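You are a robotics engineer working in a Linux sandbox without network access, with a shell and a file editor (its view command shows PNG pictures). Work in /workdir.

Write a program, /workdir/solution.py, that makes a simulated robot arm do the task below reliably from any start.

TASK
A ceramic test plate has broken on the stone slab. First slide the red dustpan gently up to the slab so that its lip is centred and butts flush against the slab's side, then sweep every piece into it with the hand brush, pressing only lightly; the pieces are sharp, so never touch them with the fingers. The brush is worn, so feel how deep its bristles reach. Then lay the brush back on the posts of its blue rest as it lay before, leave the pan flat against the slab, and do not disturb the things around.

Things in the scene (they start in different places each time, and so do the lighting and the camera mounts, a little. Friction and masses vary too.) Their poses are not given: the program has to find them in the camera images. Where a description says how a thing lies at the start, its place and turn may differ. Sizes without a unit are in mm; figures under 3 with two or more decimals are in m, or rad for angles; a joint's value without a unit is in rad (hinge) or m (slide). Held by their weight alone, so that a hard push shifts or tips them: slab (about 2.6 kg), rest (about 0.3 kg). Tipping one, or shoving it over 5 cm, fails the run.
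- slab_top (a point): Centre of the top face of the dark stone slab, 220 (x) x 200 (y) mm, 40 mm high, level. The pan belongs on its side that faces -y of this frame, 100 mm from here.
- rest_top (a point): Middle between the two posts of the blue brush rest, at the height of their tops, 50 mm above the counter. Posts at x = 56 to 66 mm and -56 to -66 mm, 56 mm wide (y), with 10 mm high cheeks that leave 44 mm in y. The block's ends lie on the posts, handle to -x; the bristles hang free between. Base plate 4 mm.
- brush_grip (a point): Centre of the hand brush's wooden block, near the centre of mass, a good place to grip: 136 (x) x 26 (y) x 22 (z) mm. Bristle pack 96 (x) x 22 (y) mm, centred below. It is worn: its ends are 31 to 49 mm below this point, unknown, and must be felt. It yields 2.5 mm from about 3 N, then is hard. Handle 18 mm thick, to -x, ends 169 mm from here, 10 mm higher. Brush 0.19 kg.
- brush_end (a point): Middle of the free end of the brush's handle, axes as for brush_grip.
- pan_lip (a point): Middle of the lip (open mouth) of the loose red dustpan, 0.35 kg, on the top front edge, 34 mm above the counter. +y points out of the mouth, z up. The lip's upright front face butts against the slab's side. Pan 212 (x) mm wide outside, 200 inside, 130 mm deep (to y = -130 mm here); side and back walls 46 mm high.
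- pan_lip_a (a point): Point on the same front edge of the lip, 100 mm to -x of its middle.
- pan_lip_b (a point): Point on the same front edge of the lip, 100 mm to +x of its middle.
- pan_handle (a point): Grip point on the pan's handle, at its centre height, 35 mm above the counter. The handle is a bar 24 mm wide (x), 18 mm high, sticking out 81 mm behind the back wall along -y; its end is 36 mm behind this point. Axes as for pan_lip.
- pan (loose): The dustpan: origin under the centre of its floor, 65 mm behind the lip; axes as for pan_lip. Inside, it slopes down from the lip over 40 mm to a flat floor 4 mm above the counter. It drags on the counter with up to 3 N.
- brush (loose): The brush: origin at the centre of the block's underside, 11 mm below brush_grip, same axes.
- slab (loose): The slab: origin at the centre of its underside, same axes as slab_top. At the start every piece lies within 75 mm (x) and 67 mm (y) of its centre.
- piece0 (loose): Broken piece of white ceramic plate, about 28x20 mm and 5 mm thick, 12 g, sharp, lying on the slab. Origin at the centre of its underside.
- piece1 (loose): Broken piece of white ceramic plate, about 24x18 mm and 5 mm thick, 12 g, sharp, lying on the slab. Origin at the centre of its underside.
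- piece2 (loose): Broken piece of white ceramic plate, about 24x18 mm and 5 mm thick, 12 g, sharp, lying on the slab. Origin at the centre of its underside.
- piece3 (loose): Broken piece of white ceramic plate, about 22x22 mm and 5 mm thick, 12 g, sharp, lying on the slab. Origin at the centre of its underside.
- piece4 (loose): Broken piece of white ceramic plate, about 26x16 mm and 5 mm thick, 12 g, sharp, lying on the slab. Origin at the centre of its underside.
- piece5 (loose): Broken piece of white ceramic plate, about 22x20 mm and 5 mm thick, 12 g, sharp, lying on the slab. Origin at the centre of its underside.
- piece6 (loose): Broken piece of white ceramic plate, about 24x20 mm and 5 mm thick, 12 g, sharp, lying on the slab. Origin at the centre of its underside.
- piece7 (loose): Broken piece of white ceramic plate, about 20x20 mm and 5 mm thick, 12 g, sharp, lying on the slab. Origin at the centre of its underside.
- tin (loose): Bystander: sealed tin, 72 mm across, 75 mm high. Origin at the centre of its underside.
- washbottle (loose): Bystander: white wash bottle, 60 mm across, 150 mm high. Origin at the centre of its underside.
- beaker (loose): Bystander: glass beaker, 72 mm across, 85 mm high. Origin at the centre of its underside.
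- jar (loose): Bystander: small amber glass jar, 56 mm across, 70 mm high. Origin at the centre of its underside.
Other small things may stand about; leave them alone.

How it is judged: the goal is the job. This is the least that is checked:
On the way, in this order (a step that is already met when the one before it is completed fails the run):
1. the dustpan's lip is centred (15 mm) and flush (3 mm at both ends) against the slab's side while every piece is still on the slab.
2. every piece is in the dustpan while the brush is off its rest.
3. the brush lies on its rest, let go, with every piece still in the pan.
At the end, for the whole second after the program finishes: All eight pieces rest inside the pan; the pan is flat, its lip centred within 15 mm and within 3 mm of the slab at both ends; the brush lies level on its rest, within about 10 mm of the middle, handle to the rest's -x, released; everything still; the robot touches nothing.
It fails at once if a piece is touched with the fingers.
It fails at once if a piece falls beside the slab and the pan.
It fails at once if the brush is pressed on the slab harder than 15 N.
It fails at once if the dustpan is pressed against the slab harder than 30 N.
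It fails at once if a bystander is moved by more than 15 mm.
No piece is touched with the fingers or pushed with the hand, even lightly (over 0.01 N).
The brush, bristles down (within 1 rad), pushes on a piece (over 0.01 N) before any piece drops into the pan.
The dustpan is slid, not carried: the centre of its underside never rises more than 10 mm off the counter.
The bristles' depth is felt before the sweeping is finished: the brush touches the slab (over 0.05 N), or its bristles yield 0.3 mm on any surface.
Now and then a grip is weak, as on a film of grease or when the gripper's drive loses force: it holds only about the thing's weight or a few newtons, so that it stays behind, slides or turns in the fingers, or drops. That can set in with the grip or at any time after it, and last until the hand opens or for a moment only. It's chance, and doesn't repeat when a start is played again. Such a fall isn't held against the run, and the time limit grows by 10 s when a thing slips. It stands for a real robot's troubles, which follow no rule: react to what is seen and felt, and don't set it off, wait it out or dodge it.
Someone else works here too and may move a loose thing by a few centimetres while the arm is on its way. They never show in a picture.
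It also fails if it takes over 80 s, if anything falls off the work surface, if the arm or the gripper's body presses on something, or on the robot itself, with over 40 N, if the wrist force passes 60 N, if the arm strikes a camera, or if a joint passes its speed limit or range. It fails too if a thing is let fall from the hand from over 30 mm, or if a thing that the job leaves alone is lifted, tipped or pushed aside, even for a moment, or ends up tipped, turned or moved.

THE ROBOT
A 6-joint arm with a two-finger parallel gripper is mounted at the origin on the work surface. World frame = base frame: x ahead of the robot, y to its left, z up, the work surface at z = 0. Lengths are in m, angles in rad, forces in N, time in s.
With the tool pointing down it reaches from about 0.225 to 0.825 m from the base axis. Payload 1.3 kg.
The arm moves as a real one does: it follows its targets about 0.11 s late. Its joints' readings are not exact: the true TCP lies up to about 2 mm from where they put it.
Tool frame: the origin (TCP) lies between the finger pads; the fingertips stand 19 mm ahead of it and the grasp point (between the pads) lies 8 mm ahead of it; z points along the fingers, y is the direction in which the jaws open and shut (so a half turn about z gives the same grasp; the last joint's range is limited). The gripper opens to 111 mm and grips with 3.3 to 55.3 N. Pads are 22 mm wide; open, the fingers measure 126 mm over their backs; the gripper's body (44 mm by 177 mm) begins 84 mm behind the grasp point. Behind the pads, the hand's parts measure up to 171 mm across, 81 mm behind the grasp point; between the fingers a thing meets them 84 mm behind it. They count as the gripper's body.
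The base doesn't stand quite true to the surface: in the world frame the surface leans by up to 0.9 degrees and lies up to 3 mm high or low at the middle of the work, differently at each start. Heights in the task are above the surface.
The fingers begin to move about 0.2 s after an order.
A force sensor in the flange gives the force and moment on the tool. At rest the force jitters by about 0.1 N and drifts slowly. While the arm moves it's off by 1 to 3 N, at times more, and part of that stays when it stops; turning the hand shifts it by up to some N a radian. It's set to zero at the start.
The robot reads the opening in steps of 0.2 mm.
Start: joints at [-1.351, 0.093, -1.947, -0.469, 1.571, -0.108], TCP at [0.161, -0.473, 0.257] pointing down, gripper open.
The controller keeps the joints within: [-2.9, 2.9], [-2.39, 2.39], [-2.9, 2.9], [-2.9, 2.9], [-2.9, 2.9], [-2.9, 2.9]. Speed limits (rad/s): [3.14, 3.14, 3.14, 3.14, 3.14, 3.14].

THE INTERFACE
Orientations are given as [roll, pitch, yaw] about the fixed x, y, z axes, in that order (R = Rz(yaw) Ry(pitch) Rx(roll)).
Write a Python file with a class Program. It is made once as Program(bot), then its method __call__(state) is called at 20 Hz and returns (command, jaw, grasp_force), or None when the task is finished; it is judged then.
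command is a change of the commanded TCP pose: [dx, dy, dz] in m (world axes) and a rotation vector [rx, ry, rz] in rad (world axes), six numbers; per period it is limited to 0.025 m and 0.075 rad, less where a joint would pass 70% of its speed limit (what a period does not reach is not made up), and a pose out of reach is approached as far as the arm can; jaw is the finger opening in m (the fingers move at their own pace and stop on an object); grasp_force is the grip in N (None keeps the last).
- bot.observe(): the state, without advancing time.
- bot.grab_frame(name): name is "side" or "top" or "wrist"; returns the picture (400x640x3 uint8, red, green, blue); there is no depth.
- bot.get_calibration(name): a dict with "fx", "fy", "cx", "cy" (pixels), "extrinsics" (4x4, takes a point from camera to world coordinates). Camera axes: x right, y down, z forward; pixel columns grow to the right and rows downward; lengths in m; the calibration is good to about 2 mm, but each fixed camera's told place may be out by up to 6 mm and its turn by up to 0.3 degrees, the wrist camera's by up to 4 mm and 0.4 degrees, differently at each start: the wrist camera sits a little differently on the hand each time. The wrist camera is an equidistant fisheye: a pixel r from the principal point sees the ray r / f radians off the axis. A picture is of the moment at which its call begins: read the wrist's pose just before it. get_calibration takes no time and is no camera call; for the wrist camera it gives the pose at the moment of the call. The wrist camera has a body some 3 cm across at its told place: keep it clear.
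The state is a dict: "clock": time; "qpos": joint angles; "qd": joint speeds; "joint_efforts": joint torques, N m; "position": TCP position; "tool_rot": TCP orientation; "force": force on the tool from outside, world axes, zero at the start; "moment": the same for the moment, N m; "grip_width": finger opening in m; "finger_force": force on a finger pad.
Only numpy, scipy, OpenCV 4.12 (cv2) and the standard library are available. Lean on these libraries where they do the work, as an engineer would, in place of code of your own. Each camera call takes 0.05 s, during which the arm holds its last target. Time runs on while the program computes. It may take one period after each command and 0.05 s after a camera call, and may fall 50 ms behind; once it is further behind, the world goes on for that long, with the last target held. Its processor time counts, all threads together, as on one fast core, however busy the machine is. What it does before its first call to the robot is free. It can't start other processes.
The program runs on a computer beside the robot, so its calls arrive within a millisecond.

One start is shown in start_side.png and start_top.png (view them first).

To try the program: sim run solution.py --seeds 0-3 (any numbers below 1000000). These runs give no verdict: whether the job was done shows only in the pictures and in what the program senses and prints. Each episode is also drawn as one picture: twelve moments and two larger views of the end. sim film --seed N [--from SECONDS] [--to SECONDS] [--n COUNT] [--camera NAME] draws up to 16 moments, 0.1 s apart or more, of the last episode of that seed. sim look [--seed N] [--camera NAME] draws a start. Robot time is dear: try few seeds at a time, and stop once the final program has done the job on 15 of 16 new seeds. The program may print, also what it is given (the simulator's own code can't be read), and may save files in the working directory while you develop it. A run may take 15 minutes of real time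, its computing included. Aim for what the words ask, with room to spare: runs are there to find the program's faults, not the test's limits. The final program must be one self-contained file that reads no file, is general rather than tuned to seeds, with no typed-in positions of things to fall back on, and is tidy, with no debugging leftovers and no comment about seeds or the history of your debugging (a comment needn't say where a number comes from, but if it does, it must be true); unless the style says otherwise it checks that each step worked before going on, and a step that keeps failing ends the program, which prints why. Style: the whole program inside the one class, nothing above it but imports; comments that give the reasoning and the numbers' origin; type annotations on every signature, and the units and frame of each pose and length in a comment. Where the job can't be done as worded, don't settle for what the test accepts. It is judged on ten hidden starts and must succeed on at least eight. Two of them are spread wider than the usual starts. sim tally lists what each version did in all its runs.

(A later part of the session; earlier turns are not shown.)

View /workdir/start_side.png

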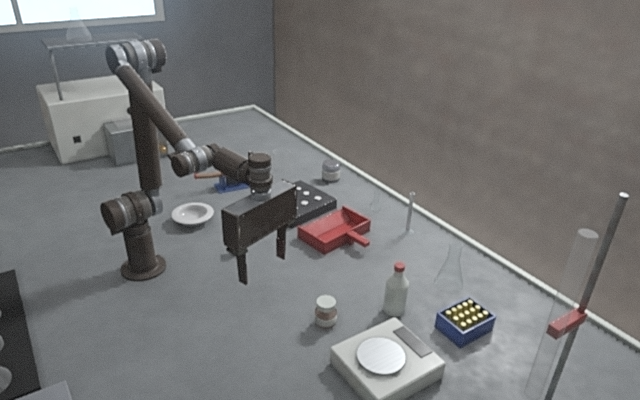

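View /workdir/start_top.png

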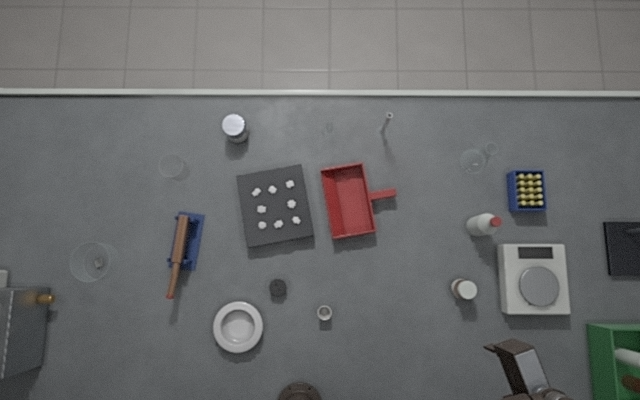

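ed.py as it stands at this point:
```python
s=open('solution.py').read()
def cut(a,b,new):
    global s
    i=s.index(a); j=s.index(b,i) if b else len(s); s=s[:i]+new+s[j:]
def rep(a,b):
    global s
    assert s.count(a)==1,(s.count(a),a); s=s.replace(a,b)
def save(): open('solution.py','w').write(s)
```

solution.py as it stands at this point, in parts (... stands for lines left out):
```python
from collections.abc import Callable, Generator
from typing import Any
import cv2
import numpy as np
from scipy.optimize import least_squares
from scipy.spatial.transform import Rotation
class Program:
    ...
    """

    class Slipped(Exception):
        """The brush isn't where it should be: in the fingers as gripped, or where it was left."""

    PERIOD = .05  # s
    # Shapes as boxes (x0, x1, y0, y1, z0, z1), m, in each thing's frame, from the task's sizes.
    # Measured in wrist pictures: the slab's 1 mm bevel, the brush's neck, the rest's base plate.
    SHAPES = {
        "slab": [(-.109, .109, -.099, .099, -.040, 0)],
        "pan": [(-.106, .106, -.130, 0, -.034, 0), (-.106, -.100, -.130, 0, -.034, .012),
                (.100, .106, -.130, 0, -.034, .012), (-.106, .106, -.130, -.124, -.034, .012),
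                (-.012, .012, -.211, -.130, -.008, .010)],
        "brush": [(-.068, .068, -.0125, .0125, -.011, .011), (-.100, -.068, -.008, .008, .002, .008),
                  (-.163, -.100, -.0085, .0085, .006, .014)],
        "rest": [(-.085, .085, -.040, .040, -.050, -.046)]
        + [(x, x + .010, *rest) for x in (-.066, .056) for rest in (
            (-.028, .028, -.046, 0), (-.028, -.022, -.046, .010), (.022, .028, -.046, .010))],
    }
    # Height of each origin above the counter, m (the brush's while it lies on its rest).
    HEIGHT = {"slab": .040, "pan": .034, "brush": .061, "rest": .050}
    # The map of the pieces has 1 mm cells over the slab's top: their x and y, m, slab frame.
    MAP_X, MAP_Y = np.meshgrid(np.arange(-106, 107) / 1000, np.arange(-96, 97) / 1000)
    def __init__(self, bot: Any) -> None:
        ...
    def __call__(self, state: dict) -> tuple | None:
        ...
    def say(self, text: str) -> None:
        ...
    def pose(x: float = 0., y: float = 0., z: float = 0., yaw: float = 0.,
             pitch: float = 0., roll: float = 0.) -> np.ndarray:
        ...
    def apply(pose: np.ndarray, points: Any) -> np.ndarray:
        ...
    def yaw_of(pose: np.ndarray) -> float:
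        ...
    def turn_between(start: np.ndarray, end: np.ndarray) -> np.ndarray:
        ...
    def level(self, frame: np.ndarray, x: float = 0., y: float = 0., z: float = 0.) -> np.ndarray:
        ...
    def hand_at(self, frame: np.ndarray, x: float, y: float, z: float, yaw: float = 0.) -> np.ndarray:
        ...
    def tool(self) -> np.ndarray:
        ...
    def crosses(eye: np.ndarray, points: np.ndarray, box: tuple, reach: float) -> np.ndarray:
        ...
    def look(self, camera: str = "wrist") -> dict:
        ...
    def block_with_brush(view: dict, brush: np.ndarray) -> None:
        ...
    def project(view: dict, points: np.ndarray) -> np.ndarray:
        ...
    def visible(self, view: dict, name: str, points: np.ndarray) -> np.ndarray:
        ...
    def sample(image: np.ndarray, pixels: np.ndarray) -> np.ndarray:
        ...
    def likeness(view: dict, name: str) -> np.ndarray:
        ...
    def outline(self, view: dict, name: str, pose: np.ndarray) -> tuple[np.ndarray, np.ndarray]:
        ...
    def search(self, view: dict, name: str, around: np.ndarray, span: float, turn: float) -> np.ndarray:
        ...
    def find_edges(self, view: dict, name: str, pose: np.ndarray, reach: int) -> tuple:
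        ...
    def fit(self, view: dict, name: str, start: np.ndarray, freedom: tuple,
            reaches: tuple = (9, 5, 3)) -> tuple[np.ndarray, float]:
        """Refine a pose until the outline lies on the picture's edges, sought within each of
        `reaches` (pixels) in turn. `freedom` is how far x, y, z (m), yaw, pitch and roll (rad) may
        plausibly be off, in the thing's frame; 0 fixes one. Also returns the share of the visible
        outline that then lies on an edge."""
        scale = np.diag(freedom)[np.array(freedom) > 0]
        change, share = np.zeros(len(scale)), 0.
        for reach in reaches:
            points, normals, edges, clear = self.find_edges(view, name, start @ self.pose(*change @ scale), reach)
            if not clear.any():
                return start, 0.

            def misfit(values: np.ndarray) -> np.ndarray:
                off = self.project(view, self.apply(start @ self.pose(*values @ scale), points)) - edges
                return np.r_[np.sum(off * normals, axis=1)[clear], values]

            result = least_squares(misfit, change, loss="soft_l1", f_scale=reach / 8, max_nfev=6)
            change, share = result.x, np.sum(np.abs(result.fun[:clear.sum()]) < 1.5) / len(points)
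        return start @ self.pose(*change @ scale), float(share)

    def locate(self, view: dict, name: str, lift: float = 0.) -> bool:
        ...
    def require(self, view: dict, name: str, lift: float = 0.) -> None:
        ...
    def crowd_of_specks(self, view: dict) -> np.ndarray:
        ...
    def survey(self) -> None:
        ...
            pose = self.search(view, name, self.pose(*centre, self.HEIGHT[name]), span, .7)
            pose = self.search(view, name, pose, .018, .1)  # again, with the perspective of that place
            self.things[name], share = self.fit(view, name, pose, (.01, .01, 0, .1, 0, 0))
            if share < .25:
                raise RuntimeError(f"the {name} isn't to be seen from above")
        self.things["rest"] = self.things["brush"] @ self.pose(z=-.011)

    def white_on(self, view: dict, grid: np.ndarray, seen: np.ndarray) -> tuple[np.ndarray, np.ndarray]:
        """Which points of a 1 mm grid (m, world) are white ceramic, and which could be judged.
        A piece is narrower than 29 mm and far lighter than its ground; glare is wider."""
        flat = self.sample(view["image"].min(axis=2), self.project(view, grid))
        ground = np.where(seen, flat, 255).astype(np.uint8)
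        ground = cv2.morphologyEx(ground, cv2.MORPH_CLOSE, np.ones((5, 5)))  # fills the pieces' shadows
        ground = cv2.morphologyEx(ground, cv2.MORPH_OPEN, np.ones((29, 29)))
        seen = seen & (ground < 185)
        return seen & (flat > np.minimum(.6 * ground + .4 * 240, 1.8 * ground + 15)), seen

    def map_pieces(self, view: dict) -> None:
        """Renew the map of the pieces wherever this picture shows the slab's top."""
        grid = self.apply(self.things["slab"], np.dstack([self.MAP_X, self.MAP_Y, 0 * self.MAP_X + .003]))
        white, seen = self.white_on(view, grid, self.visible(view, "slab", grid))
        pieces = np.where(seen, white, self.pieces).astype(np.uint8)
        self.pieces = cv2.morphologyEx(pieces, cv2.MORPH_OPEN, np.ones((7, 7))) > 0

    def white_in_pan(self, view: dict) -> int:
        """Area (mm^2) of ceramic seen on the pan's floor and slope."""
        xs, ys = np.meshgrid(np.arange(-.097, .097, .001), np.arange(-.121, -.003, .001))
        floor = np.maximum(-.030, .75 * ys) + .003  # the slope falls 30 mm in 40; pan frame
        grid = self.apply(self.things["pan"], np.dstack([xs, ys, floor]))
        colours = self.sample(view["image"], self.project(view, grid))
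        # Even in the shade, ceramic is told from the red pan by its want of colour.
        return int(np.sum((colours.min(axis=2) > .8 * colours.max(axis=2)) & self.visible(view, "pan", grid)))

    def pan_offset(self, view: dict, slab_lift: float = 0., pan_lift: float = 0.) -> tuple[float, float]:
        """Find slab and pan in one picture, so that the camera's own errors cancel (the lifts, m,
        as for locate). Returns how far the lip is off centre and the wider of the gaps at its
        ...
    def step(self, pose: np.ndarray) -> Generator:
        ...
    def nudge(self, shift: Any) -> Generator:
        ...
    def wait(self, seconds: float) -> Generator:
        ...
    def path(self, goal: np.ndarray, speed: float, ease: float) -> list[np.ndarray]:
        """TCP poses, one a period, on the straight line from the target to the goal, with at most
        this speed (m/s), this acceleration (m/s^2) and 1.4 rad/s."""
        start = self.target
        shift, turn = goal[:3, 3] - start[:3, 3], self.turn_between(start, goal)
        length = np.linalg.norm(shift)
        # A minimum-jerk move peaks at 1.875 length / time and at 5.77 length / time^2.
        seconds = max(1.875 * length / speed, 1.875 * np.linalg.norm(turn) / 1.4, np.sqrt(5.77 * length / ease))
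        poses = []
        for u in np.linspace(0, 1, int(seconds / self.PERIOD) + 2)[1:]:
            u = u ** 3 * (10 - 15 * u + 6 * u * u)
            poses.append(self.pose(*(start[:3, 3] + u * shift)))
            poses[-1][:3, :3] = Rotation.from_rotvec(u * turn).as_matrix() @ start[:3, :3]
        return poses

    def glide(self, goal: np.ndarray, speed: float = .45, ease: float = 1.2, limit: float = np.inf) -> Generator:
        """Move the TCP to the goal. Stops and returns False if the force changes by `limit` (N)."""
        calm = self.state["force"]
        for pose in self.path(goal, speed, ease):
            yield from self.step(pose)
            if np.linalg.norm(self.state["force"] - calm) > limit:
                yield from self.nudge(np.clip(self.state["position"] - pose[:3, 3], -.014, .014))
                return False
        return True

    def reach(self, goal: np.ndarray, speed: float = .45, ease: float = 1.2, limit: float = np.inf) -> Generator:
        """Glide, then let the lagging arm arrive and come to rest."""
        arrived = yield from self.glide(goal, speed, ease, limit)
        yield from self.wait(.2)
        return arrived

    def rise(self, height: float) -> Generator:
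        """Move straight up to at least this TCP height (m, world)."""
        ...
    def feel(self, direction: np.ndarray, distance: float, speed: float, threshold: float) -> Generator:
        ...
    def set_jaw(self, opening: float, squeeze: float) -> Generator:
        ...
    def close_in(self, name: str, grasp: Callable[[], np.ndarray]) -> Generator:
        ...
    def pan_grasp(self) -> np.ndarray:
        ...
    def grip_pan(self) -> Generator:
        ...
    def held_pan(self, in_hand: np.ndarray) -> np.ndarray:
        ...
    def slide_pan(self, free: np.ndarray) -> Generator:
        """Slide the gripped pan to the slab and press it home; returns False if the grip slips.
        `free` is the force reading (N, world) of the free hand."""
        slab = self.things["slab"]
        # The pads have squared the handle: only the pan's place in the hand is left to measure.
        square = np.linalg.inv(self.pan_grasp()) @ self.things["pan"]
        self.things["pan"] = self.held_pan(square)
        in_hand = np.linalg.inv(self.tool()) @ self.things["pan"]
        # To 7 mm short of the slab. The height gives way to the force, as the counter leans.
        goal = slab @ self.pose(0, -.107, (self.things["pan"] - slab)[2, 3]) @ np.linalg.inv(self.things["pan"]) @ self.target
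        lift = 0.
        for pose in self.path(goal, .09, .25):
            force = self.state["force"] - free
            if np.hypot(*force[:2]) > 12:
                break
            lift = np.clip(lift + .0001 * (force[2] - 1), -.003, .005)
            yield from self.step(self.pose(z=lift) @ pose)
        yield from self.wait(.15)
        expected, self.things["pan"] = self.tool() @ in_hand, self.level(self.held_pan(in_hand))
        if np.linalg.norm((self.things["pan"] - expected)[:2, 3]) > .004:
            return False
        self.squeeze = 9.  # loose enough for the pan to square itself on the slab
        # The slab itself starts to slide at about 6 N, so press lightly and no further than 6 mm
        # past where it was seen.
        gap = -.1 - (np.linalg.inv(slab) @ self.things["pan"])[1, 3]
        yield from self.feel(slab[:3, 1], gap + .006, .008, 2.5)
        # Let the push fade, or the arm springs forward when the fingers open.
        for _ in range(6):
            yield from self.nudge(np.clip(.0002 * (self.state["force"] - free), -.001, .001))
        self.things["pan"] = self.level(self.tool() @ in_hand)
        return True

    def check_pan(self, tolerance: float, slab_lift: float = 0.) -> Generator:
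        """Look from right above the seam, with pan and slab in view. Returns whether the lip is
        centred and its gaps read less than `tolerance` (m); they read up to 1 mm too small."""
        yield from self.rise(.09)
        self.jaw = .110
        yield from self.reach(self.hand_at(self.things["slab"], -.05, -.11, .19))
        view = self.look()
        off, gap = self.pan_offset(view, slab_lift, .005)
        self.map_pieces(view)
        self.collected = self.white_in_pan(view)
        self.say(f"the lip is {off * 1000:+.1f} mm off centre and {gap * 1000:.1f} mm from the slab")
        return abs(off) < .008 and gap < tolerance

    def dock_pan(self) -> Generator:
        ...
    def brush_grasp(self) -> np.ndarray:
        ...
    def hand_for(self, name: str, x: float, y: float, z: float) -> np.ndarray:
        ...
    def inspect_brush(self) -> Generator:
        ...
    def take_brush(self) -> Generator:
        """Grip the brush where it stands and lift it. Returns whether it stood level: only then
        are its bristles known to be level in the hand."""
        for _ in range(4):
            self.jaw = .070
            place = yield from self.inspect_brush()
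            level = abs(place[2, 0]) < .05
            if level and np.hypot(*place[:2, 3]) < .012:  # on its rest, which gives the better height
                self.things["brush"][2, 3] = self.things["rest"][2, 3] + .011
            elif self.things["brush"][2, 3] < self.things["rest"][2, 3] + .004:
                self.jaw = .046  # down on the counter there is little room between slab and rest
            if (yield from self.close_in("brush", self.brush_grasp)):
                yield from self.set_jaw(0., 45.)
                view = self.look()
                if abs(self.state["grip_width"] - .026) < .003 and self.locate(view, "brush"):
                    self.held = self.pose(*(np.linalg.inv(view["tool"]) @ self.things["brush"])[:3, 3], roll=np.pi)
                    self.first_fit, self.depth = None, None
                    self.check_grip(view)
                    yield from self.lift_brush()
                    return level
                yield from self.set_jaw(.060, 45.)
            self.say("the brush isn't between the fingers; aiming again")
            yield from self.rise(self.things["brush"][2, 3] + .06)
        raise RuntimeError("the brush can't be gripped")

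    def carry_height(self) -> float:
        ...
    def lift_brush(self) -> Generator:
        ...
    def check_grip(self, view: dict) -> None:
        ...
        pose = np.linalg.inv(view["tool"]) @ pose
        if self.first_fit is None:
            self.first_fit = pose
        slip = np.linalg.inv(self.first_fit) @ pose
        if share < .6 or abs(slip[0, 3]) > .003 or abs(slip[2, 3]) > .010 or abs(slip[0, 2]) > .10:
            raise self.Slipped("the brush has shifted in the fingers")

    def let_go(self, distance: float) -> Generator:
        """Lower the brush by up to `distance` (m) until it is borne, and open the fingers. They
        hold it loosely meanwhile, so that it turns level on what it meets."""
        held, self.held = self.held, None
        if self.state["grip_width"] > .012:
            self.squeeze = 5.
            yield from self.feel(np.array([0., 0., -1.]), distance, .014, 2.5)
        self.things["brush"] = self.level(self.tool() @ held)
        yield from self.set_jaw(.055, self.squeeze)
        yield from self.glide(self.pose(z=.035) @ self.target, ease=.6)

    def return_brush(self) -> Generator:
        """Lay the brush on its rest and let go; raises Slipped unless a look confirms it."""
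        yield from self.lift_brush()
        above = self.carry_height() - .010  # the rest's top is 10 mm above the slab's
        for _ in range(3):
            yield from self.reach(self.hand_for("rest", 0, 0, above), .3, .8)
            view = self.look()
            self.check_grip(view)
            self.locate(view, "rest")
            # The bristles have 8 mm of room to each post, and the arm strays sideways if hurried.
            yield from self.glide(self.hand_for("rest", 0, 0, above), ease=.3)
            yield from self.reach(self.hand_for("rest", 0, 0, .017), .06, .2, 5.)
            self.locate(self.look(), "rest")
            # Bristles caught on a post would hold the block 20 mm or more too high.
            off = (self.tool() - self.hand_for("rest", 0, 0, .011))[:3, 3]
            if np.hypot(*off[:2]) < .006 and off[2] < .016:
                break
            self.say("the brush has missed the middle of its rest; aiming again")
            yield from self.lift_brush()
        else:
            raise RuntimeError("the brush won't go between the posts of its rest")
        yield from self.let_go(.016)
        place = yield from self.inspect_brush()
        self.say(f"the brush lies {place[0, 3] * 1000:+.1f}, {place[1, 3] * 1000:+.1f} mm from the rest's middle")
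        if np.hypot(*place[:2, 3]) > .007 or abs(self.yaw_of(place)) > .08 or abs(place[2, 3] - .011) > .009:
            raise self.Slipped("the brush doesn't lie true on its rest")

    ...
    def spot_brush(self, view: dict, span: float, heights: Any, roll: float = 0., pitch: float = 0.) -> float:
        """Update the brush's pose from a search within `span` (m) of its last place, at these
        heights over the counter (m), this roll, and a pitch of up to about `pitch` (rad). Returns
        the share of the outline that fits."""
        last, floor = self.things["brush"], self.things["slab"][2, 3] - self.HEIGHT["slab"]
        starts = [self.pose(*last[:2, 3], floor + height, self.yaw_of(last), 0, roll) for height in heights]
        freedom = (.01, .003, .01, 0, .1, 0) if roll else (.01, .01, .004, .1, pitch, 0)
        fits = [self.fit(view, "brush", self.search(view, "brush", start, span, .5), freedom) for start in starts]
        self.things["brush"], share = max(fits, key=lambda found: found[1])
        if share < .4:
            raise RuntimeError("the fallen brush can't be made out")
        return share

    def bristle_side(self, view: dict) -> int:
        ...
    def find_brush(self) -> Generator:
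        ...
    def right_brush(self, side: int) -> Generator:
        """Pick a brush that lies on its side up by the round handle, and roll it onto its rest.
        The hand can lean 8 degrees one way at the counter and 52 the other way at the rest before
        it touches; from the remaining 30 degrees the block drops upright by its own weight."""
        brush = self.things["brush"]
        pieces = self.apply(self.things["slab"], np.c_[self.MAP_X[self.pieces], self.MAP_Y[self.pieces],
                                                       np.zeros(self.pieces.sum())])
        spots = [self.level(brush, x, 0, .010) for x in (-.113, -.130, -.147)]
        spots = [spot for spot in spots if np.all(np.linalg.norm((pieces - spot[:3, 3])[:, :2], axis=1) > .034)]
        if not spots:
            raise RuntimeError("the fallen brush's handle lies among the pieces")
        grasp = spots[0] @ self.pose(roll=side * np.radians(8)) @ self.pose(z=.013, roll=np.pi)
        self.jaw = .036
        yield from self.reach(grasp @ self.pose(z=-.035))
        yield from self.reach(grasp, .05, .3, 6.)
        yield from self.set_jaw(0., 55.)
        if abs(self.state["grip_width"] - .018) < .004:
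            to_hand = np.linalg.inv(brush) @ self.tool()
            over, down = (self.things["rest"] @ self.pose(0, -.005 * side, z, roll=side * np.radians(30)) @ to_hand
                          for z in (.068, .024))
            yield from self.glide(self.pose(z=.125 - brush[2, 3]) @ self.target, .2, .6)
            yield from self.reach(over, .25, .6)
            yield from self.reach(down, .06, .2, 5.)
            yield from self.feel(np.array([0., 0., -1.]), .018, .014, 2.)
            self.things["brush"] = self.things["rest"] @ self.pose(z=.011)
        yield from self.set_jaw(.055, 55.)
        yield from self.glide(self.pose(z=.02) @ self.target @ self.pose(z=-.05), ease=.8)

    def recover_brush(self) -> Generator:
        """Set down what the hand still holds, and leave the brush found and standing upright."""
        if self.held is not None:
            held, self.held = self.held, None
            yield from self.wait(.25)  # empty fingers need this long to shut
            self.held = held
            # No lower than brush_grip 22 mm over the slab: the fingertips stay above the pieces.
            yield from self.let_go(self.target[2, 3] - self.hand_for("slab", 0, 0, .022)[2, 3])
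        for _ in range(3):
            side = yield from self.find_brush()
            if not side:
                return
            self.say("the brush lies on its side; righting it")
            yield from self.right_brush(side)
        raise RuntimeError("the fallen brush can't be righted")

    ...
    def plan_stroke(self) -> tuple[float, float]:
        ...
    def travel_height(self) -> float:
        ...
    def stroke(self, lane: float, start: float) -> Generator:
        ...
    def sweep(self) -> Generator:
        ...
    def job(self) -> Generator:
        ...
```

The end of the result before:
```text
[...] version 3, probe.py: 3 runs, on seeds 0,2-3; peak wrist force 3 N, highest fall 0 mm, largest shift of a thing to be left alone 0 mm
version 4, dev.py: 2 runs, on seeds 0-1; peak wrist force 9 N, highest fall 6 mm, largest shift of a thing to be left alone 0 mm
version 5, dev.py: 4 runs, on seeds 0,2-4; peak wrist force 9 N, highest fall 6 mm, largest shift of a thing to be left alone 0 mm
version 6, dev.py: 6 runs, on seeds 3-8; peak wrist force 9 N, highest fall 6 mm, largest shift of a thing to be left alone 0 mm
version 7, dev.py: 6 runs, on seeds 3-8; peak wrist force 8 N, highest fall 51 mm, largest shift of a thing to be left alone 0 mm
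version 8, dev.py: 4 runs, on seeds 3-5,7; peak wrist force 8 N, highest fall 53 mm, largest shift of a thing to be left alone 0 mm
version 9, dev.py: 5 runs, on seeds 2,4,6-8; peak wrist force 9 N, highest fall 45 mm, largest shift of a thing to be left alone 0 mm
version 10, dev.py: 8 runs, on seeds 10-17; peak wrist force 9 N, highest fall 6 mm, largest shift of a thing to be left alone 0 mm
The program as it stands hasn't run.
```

```bash
cd /workdir && cp solution.py backup_pre_tidy.py && cat > e1.py <<'EOF'
from ed import *
rep('''    # Measured in wrist pictures: the slab's 1 mm bevel, the brush's neck, the rest's base plate.
''','''    # Measured in wrist pictures: the slab's 1 mm bevel, the outline of the brush's bare wood, and
    # the rest's base plate.
''')
rep('''        + [(x, x + .010, *rest) for x in (-.066, .056) for rest in (''','''        + [(x, x + .010, *section) for x in (-.066, .056) for section in (''')
rep('''            points, normals, edges, clear = self.find_edges(view, name, start @ self.pose(*change @ scale), reach)
''','''            pose = start @ self.pose(*change @ scale)
            points, normals, edges, clear = self.find_edges(view, name, pose, reach)
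''')
cut('''    def white_on(''','''    def white_in_pan(''','''    def map_pieces(self, view: dict) -> None:
        """Renew the map of the pieces wherever this picture shows the slab's top. A piece is
        narrower than 29 mm and far lighter than its ground; glare is wider, and can't be judged."""
        grid = self.apply(self.things["slab"], np.dstack([self.MAP_X, self.MAP_Y, 0 * self.MAP_X + .003]))
        seen = self.visible(view, "slab", grid)
        flat = self.sample(view["image"].min(axis=2), self.project(view, grid))
        ground = np.where(seen, flat, 255).astype(np.uint8)
        ground = cv2.morphologyEx(ground, cv2.MORPH_CLOSE, np.ones((5, 5)))  # fills the pieces' shadows
        ground = cv2.morphologyEx(ground, cv2.MORPH_OPEN, np.ones((29, 29)))
        white = flat > np.minimum(.6 * ground + .4 * 240, 1.8 * ground + 15)
        pieces = np.where(seen & (ground < 185), white, self.pieces).astype(np.uint8)
        self.pieces = cv2.morphologyEx(pieces, cv2.MORPH_OPEN, np.ones((7, 7))) > 0

''')
rep('''        return int(np.sum((colours.min(axis=2) > .8 * colours.max(axis=2)) & self.visible(view, "pan", grid)))
''','''        white = colours.min(axis=2) > .8 * colours.max(axis=2)
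        return int(np.sum(white & self.visible(view, "pan", grid)))
''')
rep('''        seconds = max(1.875 * length / speed, 1.875 * np.linalg.norm(turn) / 1.4, np.sqrt(5.77 * length / ease))
''','''        seconds = max(1.875 * length / speed, 1.875 * np.linalg.norm(turn) / 1.4,
                      np.sqrt(5.77 * length / ease))
''')
rep('''    def glide(self, goal: np.ndarray, speed: float = .45, ease: float = 1.2, limit: float = np.inf) -> Generator:
        """Move the TCP to the goal. Stops and returns False if the force changes by `limit` (N)."""
''','''    def glide(self, goal: np.ndarray, speed: float = .45, ease: float = 1.2,
              limit: float = np.inf) -> Generator:
        """Move the TCP along path(). Stops and returns False if the force changes by `limit` (N)."""
''')
rep('''    def reach(self, goal: np.ndarray, speed: float = .45, ease: float = 1.2, limit: float = np.inf) -> Generator:
''','''    def reach(self, goal: np.ndarray, speed: float = .45, ease: float = 1.2,
              limit: float = np.inf) -> Generator:
''')
rep('''        goal = slab @ self.pose(0, -.107, (self.things["pan"] - slab)[2, 3]) @ np.linalg.inv(self.things["pan"]) @ self.target
        lift = 0.
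        for pose in self.path(goal, .09, .25):
''','''        short = slab @ self.pose(0, -.107, (self.things["pan"] - slab)[2, 3])
        lift = 0.
        for pose in self.path(short @ np.linalg.inv(self.things["pan"]) @ self.target, .09, .25):
''')
rep('''they read up to 1 mm too small."""''','''they tend to read 1 mm too small."""''')
rep('''                    self.held = self.pose(*(np.linalg.inv(view["tool"]) @ self.things["brush"])[:3, 3], roll=np.pi)
''','''                    in_hand = np.linalg.inv(view["tool"]) @ self.things["brush"]
                    self.held = self.pose(*in_hand[:3, 3], roll=np.pi)  # the pads have squared it
''')
rep('''        self.say(f"the brush lies {place[0, 3] * 1000:+.1f}, {place[1, 3] * 1000:+.1f} mm from the rest's middle")
        if np.hypot(*place[:2, 3]) > .007 or abs(self.yaw_of(place)) > .08 or abs(place[2, 3] - .011) > .009:
''','''        off_middle = np.hypot(*place[:2, 3])
        self.say(f"the brush lies {off_middle * 1000:.1f} mm from the middle of its rest")
        if off_middle > .007 or abs(self.yaw_of(place)) > .08 or abs(place[2, 3] - .011) > .009:
''')
rep('''        fits = [self.fit(view, "brush", self.search(view, "brush", start, span, .5), freedom) for start in starts]
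''','''        fits = [self.fit(view, "brush", self.search(view, "brush", start, span, .5), freedom)
                for start in starts]
''')
rep('''        The hand can lean 8 degrees one way at the counter and 52 the other way at the rest before
        it touches; from the remaining 30 degrees the block drops upright by its own weight."""''',
'''        There is room for the hand to lean 8 degrees one way at the counter and 52 the other way
        at the rest; from the remaining 30 degrees the block tips upright by its own weight."""''')
rep('''        spots = [spot for spot in spots if np.all(np.linalg.norm((pieces - spot[:3, 3])[:, :2], axis=1) > .034)]
''','''        spots = [spot for spot in spots if np.all(np.hypot(*(pieces - spot[:3, 3]).T[:2]) > .034)]
''')
rep('''            over, down = (self.things["rest"] @ self.pose(0, -.005 * side, z, roll=side * np.radians(30)) @ to_hand
                          for z in (.068, .024))
''','''            tilted = self.pose(roll=side * np.radians(30)) @ to_hand
            over, down = (self.things["rest"] @ self.pose(0, -.005 * side, z) @ tilted for z in (.068, .024))
''')
# let_go takes the held pose itself and can pause first
rep('''            held, self.held = self.held, None
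            yield from self.wait(.25)  # empty fingers need this long to shut
            self.held = held
            # No lower than brush_grip 22 mm over the slab: the fingertips stay above the pieces.
            yield from self.let_go(self.target[2, 3] - self.hand_for("slab", 0, 0, .022)[2, 3])
''','''            # No lower than brush_grip 22 mm over the slab: the fingertips stay above the pieces.
            distance = self.target[2, 3] - self.hand_for("slab", 0, 0, .022)[2, 3]
            yield from self.let_go(distance, .25)  # empty fingers need this long to shut
''')
rep('''    def let_go(self, distance: float) -> Generator:
        """Lower the brush by up to `distance` (m) until it is borne, and open the fingers. They
        hold it loosely meanwhile, so that it turns level on what it meets."""
        held, self.held = self.held, None
''','''    def let_go(self, distance: float, pause: float = 0.) -> Generator:
        """After a pause (s), lower the brush by up to `distance` (m) until it is borne, and open
        the fingers. They hold it loosely meanwhile, so that it turns level on what it meets."""
        held, self.held = self.held, None
        if pause:
            yield from self.wait(pause)
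''')
save()
EOF
python3 e1.py && awk 'length>110{print FILENAME": "FNR": "length}' solution.py; python3 -c "import solution"; python3 -m pyflakes solution.py 2>&1 | head; sim run solution.py --seeds 100-103
```

```text
seed 100: ran (48.43 s, 0.48 s of it while the program computed)
  peaks (forces smoothed over 0.04 s; joint_speed as a share of its limit): {'wrist_N': 8.34, 'joint_speed': 0.39}
  printed:
     13.9 s  the lip is -2.0 mm off centre and -0.3 mm from the slab
     24.7 s  the bristles reach 30.5 mm deep; sweeping at x = +30 mm
     32.4 s  the bristles reach 30.7 mm deep; sweeping at x = -37 mm
     45.2 s  the brush lies 1.7 mm from the middle of its rest
     47.1 s  the lip is -2.0 mm off centre and -1.0 mm from the slab
     47.1 s  done: the slab is clear and 2844 mm^2 of ceramic lie in the pan
seed 101: ran (47.12 s, 0.92 s of it while the program computed)
  peaks (forces smoothed over 0.04 s; joint_speed as a share of its limit): {'wrist_N': 3.91, 'joint_speed': 0.42}
  printed:
     14.2 s  the lip is -0.5 mm off centre and -1.0 mm from the slab
     23.5 s  the bristles reach 39.6 mm deep; sweeping at x = -25 mm
     31.0 s  the bristles reach 40.4 mm deep; sweeping at x = +33 mm
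     44.1 s  the brush lies 2.2 mm from the middle of its rest
     45.8 s  the lip is -0.0 mm off centre and -1.4 mm from the slab
     45.8 s  done: the slab is clear and 3052 mm^2 of ceramic lie in the pan
seed 102: ran (48.96 s, 0.96 s of it while the program computed)
  peaks (forces smoothed over 0.04 s; joint_speed as a share of its limit): {'wrist_N': 7.97, 'joint_speed': 0.41}
  printed:
     14.1 s  the lip is -1.3 mm off centre and 0.0 mm from the slab
     24.5 s  the bristles reach 33.1 mm deep; sweeping at x = -29 mm
     32.2 s  the bristles reach 33.0 mm deep; sweeping at x = +32 mm
     45.6 s  the brush lies 1.5 mm from the middle of its rest
     47.6 s  the lip is -1.4 mm off centre and -0.2 mm from the slab
     47.6 s  done: the slab is clear and 3075 mm^2 of ceramic lie in the pan
seed 103: ran (53.15 s, 0.85 s of it while the program computed)
  peaks (forces smoothed over 0.04 s; joint_speed as a share of its limit): {'wrist_N': 7.41, 'joint_speed': 0.37}
  printed:
     14.4 s  the lip is -3.6 mm off centre and -0.9 mm from the slab
     18.8 s  the fingers have lost the 26 mm block; taking it anew
     30.4 s  the bristles reach 43.8 mm deep; sweeping at x = +28 mm
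     38.2 s  the bristles reach 43.1 mm deep; sweeping at x = -37 mm
     50.2 s  the brush lies 1.9 mm from the middle of its rest
     51.8 s  the lip is -3.5 mm off centre and -1.1 mm from the slab
     51.8 s  done: the slab is clear and 2856 mm^2 of ceramic lie in the pan
seed 100 drawn, picture: /workdir/pics/film_47_100.png
seed 101 drawn, picture: /workdir/pics/film_47_101.png
seed 102 drawn, picture: /workdir/pics/film_47_102.png
seed 103 drawn, picture: /workdir/pics/film_47_103.png
4 run
```

View /workdir/pics/film_47_103.png

```bash
cd /workdir && cat ends.py; python3 ends.py 47; sim tally | tail -2
```

View /workdir/e.png

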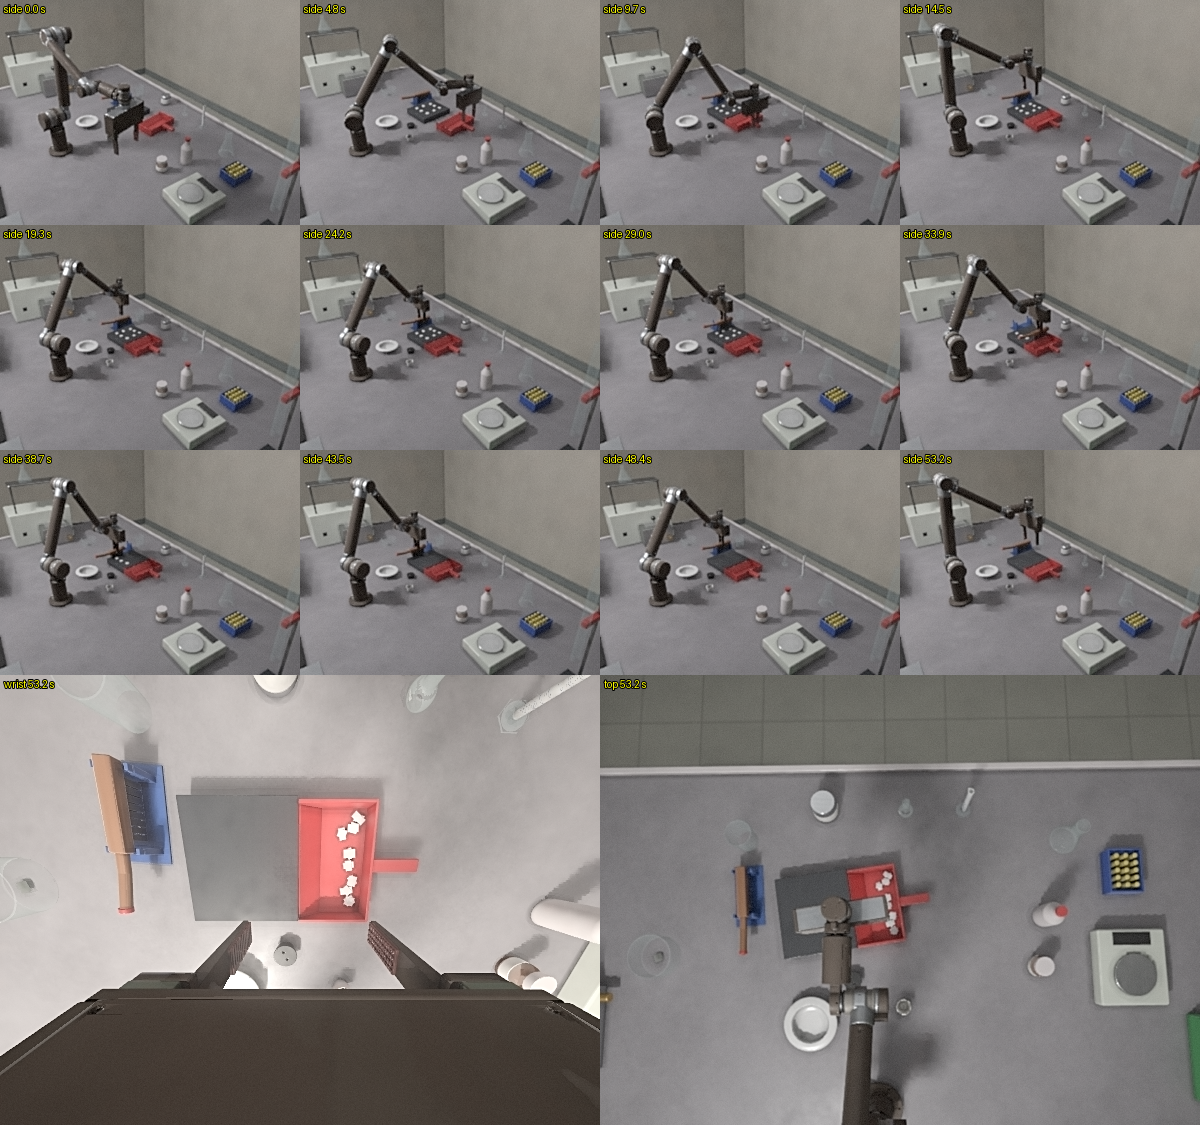

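```text
import sys,glob,cv2,numpy as np,re
fs=sorted(glob.glob('pics/film_%s_*.png'%sys.argv[1]),key=lambda f:int(re.findall(r'\d+',f)[-1])); ims=[]
for f in fs:
    im=cv2.imread(f); a=im[-450:-110,:600].copy(); cv2.putText(a,f.split('_')[-1],(480,25),0,.7,(0,0,255),2); ims.append(a)
while len(ims)%3: ims.append(0*ims[0])
cv2.imwrite('e.png',np.vstack([np.hstack(ims[i:i+3]) for i in range(0,len(ims),3)]))
version 10, dev.py: 8 runs, on seeds 10-17; peak wrist force 9 N, highest fall 6 mm, largest shift of a thing to be left alone 0 mm
version 11, solution.py as it stands: 4 runs, on seeds 100-103; peak wrist force 8 N, highest fall 6 mm, largest shift of a thing to be left alone 0 mm
```

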